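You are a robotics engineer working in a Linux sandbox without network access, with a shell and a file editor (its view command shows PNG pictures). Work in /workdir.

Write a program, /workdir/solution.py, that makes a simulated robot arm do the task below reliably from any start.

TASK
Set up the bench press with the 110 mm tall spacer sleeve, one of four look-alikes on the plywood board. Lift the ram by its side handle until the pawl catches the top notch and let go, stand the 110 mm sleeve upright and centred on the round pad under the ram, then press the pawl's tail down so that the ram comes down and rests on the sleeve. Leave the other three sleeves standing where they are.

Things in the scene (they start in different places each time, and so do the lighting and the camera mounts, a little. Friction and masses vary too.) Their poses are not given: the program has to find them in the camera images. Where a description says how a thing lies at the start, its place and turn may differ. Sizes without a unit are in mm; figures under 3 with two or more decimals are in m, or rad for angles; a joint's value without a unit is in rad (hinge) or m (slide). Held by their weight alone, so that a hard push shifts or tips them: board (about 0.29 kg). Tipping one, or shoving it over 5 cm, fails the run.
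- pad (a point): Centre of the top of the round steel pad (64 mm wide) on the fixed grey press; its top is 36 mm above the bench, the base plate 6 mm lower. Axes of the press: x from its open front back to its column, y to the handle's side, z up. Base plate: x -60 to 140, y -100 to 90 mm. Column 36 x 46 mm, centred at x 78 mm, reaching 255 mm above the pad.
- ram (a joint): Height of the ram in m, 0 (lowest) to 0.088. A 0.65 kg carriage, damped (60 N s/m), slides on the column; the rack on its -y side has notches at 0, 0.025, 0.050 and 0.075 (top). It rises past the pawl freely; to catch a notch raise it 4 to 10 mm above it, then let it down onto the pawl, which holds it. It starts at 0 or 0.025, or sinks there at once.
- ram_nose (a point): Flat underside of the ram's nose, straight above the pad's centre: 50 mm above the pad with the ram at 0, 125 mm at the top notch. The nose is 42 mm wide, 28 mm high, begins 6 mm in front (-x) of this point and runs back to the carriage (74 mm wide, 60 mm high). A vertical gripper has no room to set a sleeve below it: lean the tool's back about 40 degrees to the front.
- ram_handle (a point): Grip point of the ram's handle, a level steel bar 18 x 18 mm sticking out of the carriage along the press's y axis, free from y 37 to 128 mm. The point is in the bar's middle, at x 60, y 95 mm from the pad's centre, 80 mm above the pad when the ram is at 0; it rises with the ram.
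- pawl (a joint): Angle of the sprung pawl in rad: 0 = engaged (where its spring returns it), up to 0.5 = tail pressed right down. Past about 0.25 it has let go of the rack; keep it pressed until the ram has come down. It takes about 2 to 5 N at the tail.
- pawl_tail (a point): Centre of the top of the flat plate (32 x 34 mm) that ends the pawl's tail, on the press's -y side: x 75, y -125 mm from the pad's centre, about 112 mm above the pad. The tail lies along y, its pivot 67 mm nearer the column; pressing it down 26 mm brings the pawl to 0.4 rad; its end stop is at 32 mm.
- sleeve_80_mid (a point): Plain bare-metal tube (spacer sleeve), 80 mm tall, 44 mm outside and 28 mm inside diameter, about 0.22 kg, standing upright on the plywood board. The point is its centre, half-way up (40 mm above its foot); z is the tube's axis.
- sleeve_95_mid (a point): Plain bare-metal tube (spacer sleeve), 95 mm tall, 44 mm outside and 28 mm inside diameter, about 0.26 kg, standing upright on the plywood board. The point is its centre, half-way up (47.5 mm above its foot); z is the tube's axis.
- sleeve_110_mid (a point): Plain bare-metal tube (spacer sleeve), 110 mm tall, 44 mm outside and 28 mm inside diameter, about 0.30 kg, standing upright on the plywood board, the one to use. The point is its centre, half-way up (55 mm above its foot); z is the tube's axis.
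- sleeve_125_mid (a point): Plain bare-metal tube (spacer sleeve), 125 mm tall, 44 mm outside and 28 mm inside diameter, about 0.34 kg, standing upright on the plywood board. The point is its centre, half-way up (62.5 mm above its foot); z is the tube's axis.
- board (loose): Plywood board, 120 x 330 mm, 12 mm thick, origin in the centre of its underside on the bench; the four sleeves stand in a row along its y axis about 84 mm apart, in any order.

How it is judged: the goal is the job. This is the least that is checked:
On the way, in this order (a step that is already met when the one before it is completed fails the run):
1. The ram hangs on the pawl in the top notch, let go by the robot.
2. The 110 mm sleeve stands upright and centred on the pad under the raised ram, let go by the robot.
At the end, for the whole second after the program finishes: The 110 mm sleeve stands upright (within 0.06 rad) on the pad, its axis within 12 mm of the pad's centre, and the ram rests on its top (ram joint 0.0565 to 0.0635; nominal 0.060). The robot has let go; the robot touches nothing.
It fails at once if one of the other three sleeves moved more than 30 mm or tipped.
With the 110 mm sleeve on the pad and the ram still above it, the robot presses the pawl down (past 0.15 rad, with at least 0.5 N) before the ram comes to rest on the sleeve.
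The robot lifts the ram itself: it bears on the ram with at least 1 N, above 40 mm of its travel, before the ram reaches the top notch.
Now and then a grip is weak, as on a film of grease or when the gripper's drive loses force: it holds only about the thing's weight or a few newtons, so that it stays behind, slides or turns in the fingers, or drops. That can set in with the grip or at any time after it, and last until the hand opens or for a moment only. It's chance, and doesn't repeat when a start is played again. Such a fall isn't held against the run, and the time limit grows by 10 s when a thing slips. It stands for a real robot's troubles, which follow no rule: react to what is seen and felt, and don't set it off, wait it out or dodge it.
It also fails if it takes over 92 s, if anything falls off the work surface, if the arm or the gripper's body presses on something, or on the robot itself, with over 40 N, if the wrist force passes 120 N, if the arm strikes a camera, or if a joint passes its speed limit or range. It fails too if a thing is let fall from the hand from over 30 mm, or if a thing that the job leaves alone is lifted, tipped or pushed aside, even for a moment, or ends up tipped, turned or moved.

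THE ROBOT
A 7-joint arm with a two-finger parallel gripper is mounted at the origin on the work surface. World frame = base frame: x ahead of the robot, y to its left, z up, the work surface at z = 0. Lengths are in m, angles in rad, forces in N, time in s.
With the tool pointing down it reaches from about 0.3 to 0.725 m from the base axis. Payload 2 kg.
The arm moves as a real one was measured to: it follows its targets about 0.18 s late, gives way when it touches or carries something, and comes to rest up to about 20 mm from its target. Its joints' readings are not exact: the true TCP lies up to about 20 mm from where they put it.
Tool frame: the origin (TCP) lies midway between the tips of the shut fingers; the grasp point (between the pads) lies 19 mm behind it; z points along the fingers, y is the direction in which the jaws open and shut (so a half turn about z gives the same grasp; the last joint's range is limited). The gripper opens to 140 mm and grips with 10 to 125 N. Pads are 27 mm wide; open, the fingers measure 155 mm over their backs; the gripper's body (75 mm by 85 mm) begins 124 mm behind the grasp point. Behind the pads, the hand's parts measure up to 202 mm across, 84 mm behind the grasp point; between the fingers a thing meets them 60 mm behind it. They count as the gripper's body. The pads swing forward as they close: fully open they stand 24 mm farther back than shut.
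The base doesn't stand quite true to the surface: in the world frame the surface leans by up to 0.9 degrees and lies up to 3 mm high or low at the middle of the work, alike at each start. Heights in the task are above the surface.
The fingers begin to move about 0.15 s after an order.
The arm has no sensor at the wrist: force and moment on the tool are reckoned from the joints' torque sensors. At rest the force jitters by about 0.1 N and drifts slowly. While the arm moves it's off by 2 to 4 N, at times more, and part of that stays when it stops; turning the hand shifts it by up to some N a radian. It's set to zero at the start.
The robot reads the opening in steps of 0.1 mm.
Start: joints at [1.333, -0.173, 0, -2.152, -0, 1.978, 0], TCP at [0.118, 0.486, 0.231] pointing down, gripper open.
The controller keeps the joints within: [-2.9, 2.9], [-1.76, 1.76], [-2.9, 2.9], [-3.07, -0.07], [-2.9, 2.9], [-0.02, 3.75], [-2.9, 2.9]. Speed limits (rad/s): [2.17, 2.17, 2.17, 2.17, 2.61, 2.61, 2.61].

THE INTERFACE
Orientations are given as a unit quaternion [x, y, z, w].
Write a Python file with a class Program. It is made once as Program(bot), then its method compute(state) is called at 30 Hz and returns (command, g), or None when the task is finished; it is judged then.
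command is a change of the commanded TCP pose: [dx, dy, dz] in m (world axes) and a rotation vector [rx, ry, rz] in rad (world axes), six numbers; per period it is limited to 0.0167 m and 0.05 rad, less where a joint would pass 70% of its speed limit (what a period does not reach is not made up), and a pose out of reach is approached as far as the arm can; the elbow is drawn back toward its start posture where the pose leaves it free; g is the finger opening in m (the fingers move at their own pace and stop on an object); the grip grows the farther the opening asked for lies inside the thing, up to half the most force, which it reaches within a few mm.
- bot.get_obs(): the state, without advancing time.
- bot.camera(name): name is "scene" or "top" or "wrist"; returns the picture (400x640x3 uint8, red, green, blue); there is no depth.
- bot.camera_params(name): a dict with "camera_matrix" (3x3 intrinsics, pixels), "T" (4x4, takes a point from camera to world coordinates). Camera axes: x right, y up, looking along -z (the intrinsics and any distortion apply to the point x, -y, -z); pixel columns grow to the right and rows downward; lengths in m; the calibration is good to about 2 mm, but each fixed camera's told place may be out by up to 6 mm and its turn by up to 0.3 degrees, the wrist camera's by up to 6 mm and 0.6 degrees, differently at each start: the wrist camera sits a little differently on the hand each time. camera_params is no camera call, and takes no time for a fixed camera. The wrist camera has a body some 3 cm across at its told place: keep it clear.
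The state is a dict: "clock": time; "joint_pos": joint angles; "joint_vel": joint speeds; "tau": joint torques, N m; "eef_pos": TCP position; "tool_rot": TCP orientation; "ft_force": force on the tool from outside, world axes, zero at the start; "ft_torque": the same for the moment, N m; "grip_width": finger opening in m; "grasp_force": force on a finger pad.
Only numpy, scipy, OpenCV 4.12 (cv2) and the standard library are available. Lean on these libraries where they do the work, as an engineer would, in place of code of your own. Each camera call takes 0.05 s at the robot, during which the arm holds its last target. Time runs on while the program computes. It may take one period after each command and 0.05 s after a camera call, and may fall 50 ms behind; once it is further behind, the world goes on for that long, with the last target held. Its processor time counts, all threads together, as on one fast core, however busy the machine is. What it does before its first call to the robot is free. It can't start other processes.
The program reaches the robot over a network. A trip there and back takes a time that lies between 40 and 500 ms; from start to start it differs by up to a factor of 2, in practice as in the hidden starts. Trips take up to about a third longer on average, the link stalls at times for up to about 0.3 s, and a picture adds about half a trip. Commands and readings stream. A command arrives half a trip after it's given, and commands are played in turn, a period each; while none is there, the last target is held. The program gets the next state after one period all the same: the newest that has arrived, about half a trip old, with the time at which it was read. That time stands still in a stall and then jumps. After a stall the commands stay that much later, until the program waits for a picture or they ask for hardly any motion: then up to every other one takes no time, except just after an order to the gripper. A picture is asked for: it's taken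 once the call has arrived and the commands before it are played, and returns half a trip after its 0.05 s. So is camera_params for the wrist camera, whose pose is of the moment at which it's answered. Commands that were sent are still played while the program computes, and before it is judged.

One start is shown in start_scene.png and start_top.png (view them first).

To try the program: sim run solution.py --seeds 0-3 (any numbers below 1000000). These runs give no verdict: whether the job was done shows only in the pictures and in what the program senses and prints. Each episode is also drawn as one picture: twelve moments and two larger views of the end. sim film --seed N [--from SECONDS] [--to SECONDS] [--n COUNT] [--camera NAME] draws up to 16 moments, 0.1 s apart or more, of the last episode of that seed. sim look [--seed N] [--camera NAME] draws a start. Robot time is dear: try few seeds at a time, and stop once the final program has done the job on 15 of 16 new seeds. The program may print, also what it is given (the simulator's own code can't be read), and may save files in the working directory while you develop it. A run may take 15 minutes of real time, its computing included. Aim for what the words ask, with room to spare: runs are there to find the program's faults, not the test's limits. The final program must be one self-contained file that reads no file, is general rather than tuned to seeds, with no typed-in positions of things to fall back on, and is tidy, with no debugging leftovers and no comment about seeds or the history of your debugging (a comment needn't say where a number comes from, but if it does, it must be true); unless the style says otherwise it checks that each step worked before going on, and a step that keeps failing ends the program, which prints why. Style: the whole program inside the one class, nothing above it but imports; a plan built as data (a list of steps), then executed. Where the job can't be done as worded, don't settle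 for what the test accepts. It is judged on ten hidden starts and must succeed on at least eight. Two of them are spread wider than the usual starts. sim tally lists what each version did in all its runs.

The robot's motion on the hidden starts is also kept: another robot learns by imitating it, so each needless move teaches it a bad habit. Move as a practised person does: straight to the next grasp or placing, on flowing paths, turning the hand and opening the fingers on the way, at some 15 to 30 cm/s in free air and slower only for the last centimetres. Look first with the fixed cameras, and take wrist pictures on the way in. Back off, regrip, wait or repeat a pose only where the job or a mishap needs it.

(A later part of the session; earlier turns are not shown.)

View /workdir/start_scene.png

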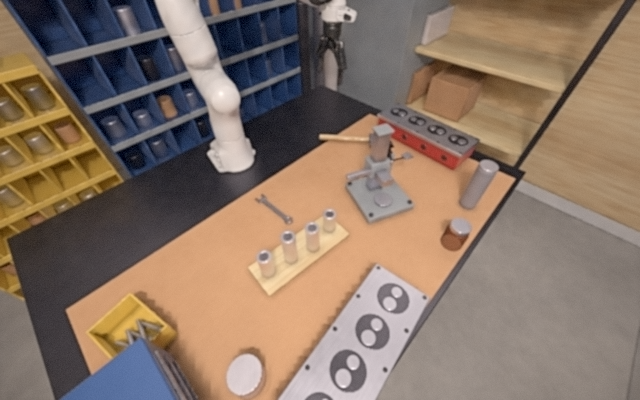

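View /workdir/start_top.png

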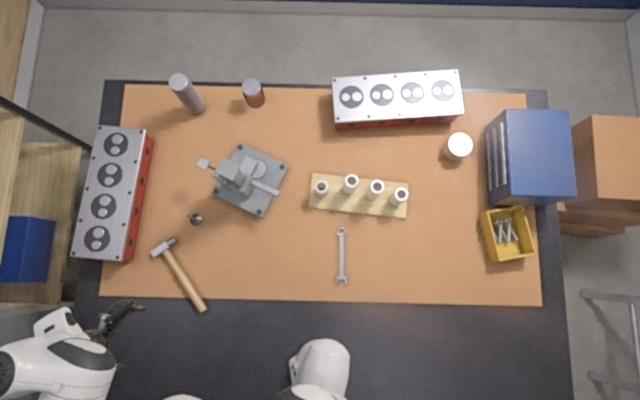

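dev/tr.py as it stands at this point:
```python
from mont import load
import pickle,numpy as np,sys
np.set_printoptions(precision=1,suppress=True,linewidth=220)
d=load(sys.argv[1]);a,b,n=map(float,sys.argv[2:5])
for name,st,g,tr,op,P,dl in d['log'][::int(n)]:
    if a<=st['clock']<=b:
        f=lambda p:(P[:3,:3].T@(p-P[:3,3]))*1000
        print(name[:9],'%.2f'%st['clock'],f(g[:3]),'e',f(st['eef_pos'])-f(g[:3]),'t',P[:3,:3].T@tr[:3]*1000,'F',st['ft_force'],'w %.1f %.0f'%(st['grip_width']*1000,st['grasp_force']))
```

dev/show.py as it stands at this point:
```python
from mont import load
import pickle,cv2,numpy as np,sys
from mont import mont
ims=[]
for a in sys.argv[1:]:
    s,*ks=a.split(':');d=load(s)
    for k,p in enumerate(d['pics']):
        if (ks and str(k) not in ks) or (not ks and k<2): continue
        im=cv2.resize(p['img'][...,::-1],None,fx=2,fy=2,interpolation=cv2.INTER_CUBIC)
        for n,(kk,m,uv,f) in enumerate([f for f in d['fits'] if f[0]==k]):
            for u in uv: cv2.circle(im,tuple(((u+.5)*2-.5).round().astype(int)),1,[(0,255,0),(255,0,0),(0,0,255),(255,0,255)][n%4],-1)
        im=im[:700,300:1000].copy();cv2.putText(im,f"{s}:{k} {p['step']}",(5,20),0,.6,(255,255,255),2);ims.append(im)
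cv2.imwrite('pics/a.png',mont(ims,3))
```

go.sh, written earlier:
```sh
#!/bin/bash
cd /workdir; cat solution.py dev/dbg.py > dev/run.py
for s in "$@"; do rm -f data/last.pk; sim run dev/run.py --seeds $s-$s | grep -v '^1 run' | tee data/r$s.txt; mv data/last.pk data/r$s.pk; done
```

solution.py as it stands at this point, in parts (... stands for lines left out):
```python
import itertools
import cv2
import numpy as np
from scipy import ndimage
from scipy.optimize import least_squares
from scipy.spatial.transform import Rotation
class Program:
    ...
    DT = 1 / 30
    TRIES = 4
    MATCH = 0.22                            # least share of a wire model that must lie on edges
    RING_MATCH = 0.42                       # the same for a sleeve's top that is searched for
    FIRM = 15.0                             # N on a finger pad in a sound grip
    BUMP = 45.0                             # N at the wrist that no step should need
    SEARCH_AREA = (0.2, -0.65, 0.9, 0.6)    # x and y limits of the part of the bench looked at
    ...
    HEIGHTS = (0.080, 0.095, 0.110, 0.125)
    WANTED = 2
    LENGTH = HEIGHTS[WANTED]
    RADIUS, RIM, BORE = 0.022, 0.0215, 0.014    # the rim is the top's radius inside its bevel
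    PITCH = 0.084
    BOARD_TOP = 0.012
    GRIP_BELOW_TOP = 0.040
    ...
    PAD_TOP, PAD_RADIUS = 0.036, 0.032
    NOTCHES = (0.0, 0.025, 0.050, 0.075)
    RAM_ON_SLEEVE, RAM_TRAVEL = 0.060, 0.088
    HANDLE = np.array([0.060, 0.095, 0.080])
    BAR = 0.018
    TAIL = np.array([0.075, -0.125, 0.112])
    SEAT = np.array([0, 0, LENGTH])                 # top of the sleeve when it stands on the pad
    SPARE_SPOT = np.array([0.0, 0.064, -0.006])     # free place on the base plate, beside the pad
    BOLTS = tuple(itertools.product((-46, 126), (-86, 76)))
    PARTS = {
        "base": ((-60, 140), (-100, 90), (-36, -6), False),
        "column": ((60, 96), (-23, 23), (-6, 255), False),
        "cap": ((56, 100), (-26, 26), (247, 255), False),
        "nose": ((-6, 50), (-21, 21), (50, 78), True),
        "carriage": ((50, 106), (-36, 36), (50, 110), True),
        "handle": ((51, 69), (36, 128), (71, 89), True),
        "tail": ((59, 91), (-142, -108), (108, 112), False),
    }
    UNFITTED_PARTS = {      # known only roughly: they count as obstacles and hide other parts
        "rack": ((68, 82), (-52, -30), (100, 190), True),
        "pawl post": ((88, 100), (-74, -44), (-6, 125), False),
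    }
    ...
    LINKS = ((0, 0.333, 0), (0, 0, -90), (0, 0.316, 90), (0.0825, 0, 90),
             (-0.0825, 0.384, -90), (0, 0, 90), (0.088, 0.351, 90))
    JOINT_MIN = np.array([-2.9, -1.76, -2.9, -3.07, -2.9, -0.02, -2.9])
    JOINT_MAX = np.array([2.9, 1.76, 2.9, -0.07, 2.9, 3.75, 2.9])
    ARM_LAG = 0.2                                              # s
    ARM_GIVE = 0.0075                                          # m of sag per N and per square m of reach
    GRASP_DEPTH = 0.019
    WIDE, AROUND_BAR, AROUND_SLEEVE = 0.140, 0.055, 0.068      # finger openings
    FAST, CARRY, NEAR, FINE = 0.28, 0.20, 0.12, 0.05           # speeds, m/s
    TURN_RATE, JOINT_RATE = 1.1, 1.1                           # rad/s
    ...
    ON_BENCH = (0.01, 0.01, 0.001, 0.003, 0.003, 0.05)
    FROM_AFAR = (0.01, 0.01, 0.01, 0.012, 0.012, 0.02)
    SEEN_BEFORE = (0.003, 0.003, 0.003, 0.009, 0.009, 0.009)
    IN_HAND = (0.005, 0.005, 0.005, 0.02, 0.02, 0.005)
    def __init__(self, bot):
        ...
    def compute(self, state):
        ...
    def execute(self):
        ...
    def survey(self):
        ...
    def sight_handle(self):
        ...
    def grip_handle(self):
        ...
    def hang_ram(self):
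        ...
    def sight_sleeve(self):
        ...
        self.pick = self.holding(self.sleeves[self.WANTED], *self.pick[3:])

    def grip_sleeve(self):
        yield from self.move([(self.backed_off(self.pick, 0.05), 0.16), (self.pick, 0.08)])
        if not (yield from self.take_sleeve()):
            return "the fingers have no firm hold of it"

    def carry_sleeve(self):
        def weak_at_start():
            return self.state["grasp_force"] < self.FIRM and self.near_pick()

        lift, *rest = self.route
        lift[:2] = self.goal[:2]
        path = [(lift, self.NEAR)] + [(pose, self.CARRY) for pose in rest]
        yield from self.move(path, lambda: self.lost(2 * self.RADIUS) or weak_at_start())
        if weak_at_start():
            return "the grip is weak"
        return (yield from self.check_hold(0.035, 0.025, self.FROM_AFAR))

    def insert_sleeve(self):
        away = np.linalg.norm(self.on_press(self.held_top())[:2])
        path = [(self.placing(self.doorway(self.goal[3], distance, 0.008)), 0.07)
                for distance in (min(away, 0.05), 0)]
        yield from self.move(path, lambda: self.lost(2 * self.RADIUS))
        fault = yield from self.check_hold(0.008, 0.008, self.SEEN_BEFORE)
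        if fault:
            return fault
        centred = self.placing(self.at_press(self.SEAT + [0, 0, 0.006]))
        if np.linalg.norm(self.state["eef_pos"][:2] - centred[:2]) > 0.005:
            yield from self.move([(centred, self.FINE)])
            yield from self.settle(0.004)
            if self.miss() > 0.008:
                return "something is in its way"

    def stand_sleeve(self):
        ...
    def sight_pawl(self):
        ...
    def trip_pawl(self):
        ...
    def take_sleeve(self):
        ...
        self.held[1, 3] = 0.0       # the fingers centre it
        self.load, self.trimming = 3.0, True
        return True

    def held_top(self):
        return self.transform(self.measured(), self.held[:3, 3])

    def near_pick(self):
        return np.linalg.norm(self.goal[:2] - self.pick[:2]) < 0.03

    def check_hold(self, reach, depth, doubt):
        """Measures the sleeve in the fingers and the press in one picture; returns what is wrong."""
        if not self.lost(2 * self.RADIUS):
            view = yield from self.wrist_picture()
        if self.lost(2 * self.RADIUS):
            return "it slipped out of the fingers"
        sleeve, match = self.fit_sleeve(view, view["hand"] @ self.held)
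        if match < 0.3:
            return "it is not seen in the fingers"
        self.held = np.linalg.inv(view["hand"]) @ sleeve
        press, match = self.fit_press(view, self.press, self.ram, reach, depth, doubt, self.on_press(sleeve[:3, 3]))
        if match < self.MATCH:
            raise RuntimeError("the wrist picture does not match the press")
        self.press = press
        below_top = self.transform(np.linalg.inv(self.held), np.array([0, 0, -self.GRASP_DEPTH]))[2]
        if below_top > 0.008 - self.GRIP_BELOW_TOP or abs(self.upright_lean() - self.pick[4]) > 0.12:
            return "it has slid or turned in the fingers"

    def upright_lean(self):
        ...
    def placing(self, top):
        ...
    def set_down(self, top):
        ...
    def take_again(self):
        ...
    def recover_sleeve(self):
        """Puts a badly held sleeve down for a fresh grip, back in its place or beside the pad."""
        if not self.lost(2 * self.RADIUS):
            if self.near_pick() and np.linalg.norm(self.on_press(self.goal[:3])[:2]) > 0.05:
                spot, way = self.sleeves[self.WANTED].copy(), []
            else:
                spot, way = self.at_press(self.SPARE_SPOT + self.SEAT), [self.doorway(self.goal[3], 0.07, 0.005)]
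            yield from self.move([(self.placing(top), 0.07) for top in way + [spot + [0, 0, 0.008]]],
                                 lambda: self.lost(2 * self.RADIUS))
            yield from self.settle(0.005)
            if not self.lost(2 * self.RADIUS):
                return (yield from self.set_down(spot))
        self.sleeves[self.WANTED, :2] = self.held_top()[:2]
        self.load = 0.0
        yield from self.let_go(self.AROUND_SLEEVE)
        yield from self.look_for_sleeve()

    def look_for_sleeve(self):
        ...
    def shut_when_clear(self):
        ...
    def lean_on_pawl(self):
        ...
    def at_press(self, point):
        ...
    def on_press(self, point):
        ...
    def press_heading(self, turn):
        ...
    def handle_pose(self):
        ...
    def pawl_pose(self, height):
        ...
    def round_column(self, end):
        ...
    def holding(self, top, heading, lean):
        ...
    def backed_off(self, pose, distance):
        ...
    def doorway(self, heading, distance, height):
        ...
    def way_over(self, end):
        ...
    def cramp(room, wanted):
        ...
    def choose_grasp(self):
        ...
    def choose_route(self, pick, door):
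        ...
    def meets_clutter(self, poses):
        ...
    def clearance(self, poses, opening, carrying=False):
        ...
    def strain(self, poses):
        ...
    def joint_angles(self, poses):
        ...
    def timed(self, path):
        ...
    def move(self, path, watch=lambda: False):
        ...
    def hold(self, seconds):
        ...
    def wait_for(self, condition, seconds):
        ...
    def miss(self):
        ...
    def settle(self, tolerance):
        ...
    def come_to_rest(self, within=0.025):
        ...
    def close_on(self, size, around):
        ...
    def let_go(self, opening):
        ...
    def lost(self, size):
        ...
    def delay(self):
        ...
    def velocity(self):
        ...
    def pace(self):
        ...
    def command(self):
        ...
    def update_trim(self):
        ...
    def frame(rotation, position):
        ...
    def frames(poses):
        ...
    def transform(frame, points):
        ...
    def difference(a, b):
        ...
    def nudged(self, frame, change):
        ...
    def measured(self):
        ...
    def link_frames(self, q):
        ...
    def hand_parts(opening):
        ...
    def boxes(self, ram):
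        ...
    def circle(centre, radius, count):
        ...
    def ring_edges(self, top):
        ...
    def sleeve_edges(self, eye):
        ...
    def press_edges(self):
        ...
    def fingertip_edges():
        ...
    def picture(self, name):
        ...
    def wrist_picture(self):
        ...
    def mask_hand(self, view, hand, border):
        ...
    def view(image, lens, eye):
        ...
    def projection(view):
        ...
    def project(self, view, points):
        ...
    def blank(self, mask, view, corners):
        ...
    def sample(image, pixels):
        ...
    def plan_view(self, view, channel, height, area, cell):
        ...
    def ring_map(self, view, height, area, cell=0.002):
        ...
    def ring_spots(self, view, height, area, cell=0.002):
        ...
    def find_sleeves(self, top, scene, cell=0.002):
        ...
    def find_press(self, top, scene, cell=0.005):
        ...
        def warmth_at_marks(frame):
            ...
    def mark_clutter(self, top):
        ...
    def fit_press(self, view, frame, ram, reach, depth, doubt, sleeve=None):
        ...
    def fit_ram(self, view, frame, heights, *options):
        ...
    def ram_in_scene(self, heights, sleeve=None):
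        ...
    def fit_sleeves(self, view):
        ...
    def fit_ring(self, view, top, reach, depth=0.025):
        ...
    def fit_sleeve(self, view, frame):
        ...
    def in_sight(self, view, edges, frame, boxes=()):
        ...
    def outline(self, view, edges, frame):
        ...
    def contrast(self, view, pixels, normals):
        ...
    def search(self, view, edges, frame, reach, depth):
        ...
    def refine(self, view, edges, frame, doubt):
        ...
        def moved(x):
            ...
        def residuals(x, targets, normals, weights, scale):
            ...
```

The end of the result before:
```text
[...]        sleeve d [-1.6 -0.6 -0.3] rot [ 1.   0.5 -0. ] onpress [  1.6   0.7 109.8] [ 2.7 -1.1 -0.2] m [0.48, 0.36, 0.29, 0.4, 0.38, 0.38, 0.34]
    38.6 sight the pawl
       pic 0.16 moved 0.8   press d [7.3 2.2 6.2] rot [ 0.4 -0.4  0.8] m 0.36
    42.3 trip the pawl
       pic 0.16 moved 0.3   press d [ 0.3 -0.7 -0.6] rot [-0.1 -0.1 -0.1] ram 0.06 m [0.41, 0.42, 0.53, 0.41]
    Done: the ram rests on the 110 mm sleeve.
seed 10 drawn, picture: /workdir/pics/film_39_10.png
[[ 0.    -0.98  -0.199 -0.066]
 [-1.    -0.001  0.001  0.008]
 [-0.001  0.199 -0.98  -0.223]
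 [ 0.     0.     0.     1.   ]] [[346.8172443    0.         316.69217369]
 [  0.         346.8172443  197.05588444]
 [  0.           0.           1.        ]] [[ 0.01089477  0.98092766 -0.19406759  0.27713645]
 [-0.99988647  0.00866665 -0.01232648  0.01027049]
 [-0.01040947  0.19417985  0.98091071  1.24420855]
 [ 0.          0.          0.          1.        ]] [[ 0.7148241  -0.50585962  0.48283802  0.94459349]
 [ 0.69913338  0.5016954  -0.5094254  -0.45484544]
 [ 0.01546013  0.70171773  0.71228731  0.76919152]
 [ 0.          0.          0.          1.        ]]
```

```bash
cd /workdir && python3 - <<'E'
s=open('solution.py').read()
a=s.index("    def carry_sleeve(self):");b=s.index("    def insert_sleeve")
s=s[:a]+'''    def carry_sleeve(self):
        def must_put_down():
            return self.state["grasp_force"] < self.FIRM and self.resting_place() is not None

        lift, *rest = self.route
        lift[:2] = self.goal[:2]
        path = [(lift, self.NEAR)] + [(pose, self.CARRY) for pose in rest]
        yield from self.move(path, lambda: self.lost(2 * self.RADIUS) or must_put_down())
        if must_put_down():
            return "the grip has gone weak"
        return (yield from self.check_hold(0.035, 0.025, self.FROM_AFAR))

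'''+s[b:]
a=s.index("    def near_pick(self):");b=s.index("    def check_hold")
s=s[:a]+'''    def resting_place(self):
        """Top of the held sleeve if stood down close by, in its old place or on bare bench; else None."""
        top = self.transform(self.frames(self.goal), self.held[:3, 3])
        old = self.sleeves[self.WANTED].copy()
        if np.linalg.norm(top[:2] - old[:2]) < 0.03 and np.linalg.norm(self.on_press(old)[:2]) > 0.05:
            return old
        top[2] = self.sleeves[0, 2] - self.HEIGHTS[0] - self.BOARD_TOP + self.LENGTH
        for spot in [top, *self.circle(top, 0.025, 8)[:, :3]]:
            pose = self.placing(spot)[None]
            off_board = np.linalg.norm(self.sleeves[:, :2] - spot[:2], axis=1).min() > 0.105
            if off_board and not self.meets_clutter(pose) and self.clearance(pose, self.AROUND_SLEEVE, True) > 0.02:
                return spot

'''+s[b:]
a=s.index('        """Puts a badly held sleeve');b=s.index("            yield from self.move([(self.placing(top), 0.07) for top in way")
s=s[:a]+'''        """Puts a badly held sleeve down for a fresh grip, close by or beside the pad; finds a lost one."""
        if not self.lost(2 * self.RADIUS):
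            spot, way = self.resting_place(), []
            if spot is None:
                spot, way = self.at_press(self.SPARE_SPOT + self.SEAT), [self.doorway(self.goal[3], 0.07, 0.005)]
'''+s[b:]
s=s.replace("[(self.placing(top), 0.07) for top in way + [spot + [0, 0, 0.008]]],","[(self.placing(top), 0.09) for top in way + [spot + [0, 0, 0.008]]],")
open('solution.py','w').write(s)
E
grep -n near_pick solution.py; python3 dev/tr.py 10 21.4 23 3;  F="('carry',1.3,60,0.0428)" dev/go.sh 12
```

```text
carry the 21.43 [143.7 422.8  23.7] e [-1.2  2.   1.4] t [1.5 2.1 4.4] F [-1.  -0.4 -1.8] w 41.4 63
carry the 21.52 [143.6 422.8  26. ] e [-1.2  2.3 -0.9] t [1.7 1.7 4.1] F [-0.7 -1.6 -0.4] w 41.4 63
carry the 21.63 [143.4 422.8  32.8] e [-0.9  2.3 -7.8] t [1.9 1.2 3.8] F [-0.8 -1.5  0.1] w 41.1 58
carry the 21.71 [141.8 422.4  43.2] e [  0.9   2.6 -18.3] t [2.  0.9 3.7] F [-0.7 -1.2 -1.2] w 42.6 8
carry the 21.83 [134.8 420.7  52.9] e [  7.8   4.5 -26.8] t [2.1 0.6 3.3] F [-1.3 -1.4 -1.6] w 42.6 5
carry the 21.93 [120.7 417.   60.4] e [ 21.5   8.7 -31.9] t [2.3 0.2 3. ] F [-1.4 -0.8 -2. ] w 42.6 5
carry the 22.03 [102.8 412.3  66.7] e [ 37.3  14.5 -32.9] t [ 2.8 -0.4  3.2] F [-2.  -1.3 -1.8] w 42.6 5
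carry the 22.12 [ 84.8 406.9  72.5] e [ 52.5  19.9 -32.7] t [ 3.5 -1.   3.6] F [-0.8 -1.2 -1.8] w 40.8 67
carry the 22.23 [ 70.  398.1  76.9] e [ 60.7  25.6 -28. ] t [ 4.  -1.2  3.9] F [-1.8 -0.9 -2.7] w 40.8 67
carry the 22.33 [ 60.2 383.6  78.7] e [ 60.   34.7 -21. ] t [ 4.1 -1.2  4. ] F [-3.   0.1 -3.2] w 40.8 67
carry the 22.43 [ 54.  365.2  78.9] e [ 53.6  47.2 -12. ] t [ 4.  -1.2  4. ] F [-1.  -0.1 -2.4] w 40.8 67
carry the 22.53 [ 48.5 346.   78.8] e [42.5 58.1 -1.8] t [ 3.9 -1.1  3.9] F [-0.1 -0.5 -1.4] w 40.8 67
carry the 22.63 [ 43.  326.8  78.7] e [33.7 66.8  4.3] t [ 3.8 -1.   3.7] F [-0.4 -1.2 -1.2] w 40.8 67
carry the 22.73 [ 37.5 307.5  78.5] e [28.1 71.1  6.1] t [ 3.7 -1.   3.7] F [-1.  -0.6 -1.4] w 40.8 67
carry the 22.82 [ 32.  288.3  78.4] e [26.3 73.6  5.3] t [ 3.7 -1.   3.6] F [-2.8 -1.1 -3.5] w 40.8 67
carry the 22.93 [ 26.5 269.1  78.2] e [25.6 71.   3.7] t [ 3.7 -1.   3.6] F [-2.6  0.5 -1.9] w 40.8 67
seed 12: ran (42.77 s, 1.64 s of it while the program computed)
  peaks (forces smoothed over 0.04 s; joint_speed as a share of its limit): {'wrist_N': 15.89, 'joint_speed': 0.52}
  printed:
    0.0 survey the bench
       pic 0.16 moved 0.0   pic 0.23 moved 0.0   press d [ 3.1  3.6 -0.4] rot [ 0.2 -0.2  1.2] ram 0.025 m [0.47, 0.52]
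       press d [ 2.5 -3.3 -6.6] rot [ 0.  -0.1  0.5] ram 0.025 m [0.36, 0.41]
    0.7 sight the handle
       pic 0.30 moved 1.8   press d [ 19.3 -12.8   3.8] rot [ 0.8 -1.3 -0.9] ram 0.025 m [0.3, 0.45]
    4.6 grip the handle
    6.8 hang the ram on the top notch
       pic 0.25 moved 0.5   press d [-2.5  2.4  1.1] rot [-1.2 -0.3 -0.1] ram 0.075 m [0.28, 0.38, 0.46, 0.51]
    10.1 sight the sleeve
       pic 0.26 moved 2.5   sleeves d [  1.5 -11.2  -9.4] [  0.9 -14.1  -8. ] m [0.4, 0.5, 0.51] pick [ 87. -40.]
    14.2 grip the sleeve
    17.4 carry the sleeve to the press
    Could not carry the sleeve to the press: the grip has gone weak.
    22.1 sight the sleeve
       pic 0.25 moved 0.5   sleeves d [-3.8  7.9 -6.4] [-7.   7.4 -4.9] m [0.38, 0.44, 0.44] pick [104.7 -40. ]
    23.9 grip the sleeve
    26.4 carry the sleeve to the press
       pic 0.39 moved 1.3   sleeve d [  4.5 -10.4  11.7] rot [-0.3  1.5  0. ] onpress [-65.3  56.7 148.2] [-65.8  53.7  38.2] m [0.56]
       press d [-10.2  -2.1  -9.9] rot [-0.8  0.8 -0. ] m 0.41
    29.4 bring the sleeve under the ram
       pic 0.29 moved 4.8   sleeve d [ 0.6 -0.7  0.4] rot [ 0.1  0.2 -0. ] onpress [ -4.5   3.4 117.2] [-2.3  1.7  7.2] m [0.57]
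       press d [ 1.1 -1.   3.8] rot [ 0.  -0.3  0.1] m 0.48
    32.4 stand the sleeve on the pad
       pic 0.31 moved 1.7   press d [-0.2  0.2  0.7] rot [ 0.1 -0.   0. ] m 0.49
       sleeve d [-1.6 -0.8 -0. ] rot [1.  0.3 0. ] onpress [  1.    1.5 110. ] [ 2.4  0.2 -0. ] m [0.54]
    34.2 sight the pawl
       pic 0.36 moved 6.2   press d [6.2 5.5 6.5] rot [ 1.5 -1.1 -0.2] m 0.43
    38.0 trip the pawl
       pic 0.27 moved 0.4   press d [-0.2  0.   0.8] rot [-0. -0. -0.] ram 0.06 m [0.32, 0.32, 0.4, 0.37]
    Done: the ram rests on the 110 mm sleeve.
seed 12 drawn, picture: /workdir/pics/film_44_12.png
```

```bash
cd /workdir && python3 dev/tr.py 12 18.4 23 4; python3 dev/show.py 12:4:5:6:7; sim film --seed 12 --from 18.5 --to 27.5 --n 12
```

View /workdir/pics/a.png

View /workdir/pics/film_44_12.png

```text
carry the 18.52 [-187.5  272.8   76.1] e [ 26.6  71.9 -25.3] t [ 0.1  1.9 -0.3] F [-4.7  0.1 -4.5] w 41.3 62
carry the 18.64 [-173.8  249.9   76.3] e [ -2.2  79.9 -10.9] t [ 0.1  1.8 -0.3] F [-0.5 -0.3 -2.8] w 41.3 62
carry the 18.78 [-160.1  227.1   76.5] e [-29.7  83.8  -0.8] t [-0.   1.8 -0.5] F [-1.6  0.2 -2.3] w 41.3 62
carry the 18.90 [-146.4  204.2   76.6] e [-45.3  89.3   1. ] t [-0.1  1.8 -0.6] F [-1.8 -1.4 -1.1] w 41.3 62
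carry the 19.06 [-132.6  181.4   76.8] e [-48.3  84.9  -1.7] t [-0.2  1.8 -0.6] F [-1.6 -0.6 -3.1] w 41.3 62
carry the 19.18 [-118.9  158.5   76.9] e [-49.9  86.4  -3.3] t [-0.2  1.8 -0.5] F [-0.8  1.5 -3. ] w 42.0 38
carry the 19.31 [-118.8  158.5   74.8] e [-35.6  62.4  -1. ] t [-0.2  1.8 -0.5] F [-1.7  0.4 -3.2] w 42.9 9
carry the 19.42 [-118.6  158.7   64.9] e [-24.3  43.5   9.6] t [-0.2  1.8 -0.5] F [-1.2 -0.7 -2.7] w 42.9 9
carry the 19.57 [-118.4  158.8   52.9] e [-8.7 18.2 22.6] t [-0.2  1.8 -0.5] F [-2.7  0.1 -3.5] w 42.9 9
carry the 19.72 [-118.1  159.    41. ] e [ 1.8 -0.5 34.1] t [-0.2  1.8 -0.5] F [-0.3  1.3 -2.8] w 42.9 9
carry the 19.85 [-117.8  159.2   29. ] e [ 4.3 -2.6 42.4] t [-0.9  1.7 -0.5] F [-0.7  0.5 -2.2] w 42.9 9
carry the 19.99 [-117.6  159.3   17.9] e [ 5.9  1.  44.9] t [-2.4  1.8 -0.9] F [-2.3  0.6 -2.7] w 42.9 9
carry the 20.12 [-117.5  159.4   14. ] e [ 8.1  3.4 38.1] t [-3.4  1.3 -1.3] F [-1.9  0.7 -2.2] w 42.9 9
carry the 20.26 [-117.5  159.4   14. ] e [ 8.6  3.7 26.1] t [-4.4  0.7 -1.5] F [ 0.5  1.8 -1.3] w 42.9 9
carry the 20.38 [-117.5  159.4   14. ] e [ 8.8  4.  15.5] t [-5.6  0.  -1.5] F [-1.1  1.4 -2.3] w 42.9 9
carry the 20.52 [-117.5  159.4   14. ] e [8.2 4.2 4.6] t [-6.9 -0.6 -1.5] F [-1.1  2.1 -3.7] w 42.9 9
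carry the 20.64 [-117.5  159.4   14. ] e [7.2 3.7 1.1] t [-8.3 -1.3 -1.5] F [-1.9  2.9 -3.8] w 42.9 9
carry the 20.78 [-117.5  159.4   14. ] e [4.6 3.1 1.1] t [-8.7 -1.7 -1.6] F [-1.7  2.  -4.3] w 42.9 9
carry the 20.92 [-117.5  159.4   13.7] e [2.2 2.6 2.8] t [-8.7 -1.8 -1.8] F [-1.9  1.6 -4.1] w 42.9 9
carry the 21.05 [-117.4  159.4   11. ] e [0.5 2.2 6.4] t [-8.7 -1.8 -1.8] F [-2.7  0.8 -4.3] w 42.9 9
carry the 21.18 [-117.3  159.5    7. ] e [-0.3  2.  10.7] t [-8.7 -1.8 -1.8] F [-2.2  0.7 -5.1] w 41.5 50
carry the 21.32 [-117.2  159.5    3.1] e [-0.5  1.8 13.1] t [-8.7 -1.8 -1.8] F [-1.9  0.8 -3.2] w 41.3 64
carry the 21.43 [-117.1  159.5    1.1] e [-0.7  1.4 10.9] t [-8.7 -1.8 -1.8] F [-2.   0.7 -3.2] w 41.3 64
carry the 21.58 [-117.1  159.5    1. ] e [-0.6  0.7  6.4] t [-8.7 -1.8 -1.8] F [-1.1 -0.5 -1.3] w 41.3 64
carry the 21.72 [-117.1  159.5    1. ] e [-0.9  0.7  6.3] t [-8.7 -1.8 -1.8] F [-2.8 -0.9  2.5] w 41.3 64
carry the 21.84 [-117.1  159.5    1. ] e [-0.8  0.7  6.2] t [-8.7 -1.8 -1.8] F [-3.1 -0.9  3.3] w 41.3 64
carry the 21.99 [-117.1  159.5    1. ] e [-0.8  0.7  5.5] t [-8.7 -1.8 -1.8] F [-2.6  0.4  1.2] w 53.3 0
sight the 22.12 [-118.1  160.5    2.6] e [ 1.1 -0.3  1. ] t [-8.8 -2.  -2.4] F [-1.3  0.9  0.1] w 68.0 0
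sight the 22.25 [-126.8  168.4   16.2] e [ 10.4  -8.1 -14.8] t [-9.  -2.2 -2.5] F [-2.2  0.9  0.2] w 68.0 0
sight the 22.38 [-139.5  180.2   36.3] e [ 23.2 -19.9 -35.3] t [-9.2 -2.4 -2.3] F [-2.3  1.1  0.1] w 68.0 0
sight the 22.49 [-152.3  192.    56.5] e [ 35.5 -31.8 -55.2] t [-9.2 -2.4 -2.2] F [-2.5  0.4 -0.5] w 68.0 0
sight the 22.65 [-164.6  203.9   77.8] e [ 39.4 -43.1 -72.7] t [-8.9 -2.2 -2.1] F [-1.5  0.8 -2.2] w 68.0 0
sight the 22.78 [-170.8  210.4   91.2] e [ 32.9 -44.3 -75.8] t [-8.5 -1.8 -1.6] F [-3.3  1.1 -0.7] w 68.0 0
sight the 22.93 [-171.1  210.8   92. ] e [ 19.1 -33.  -56.2] t [-8.4 -1.8 -1.5] F [-3.   0.4 -1.2] w 68.0 0
picture: /workdir/pics/part_3_12.png
```

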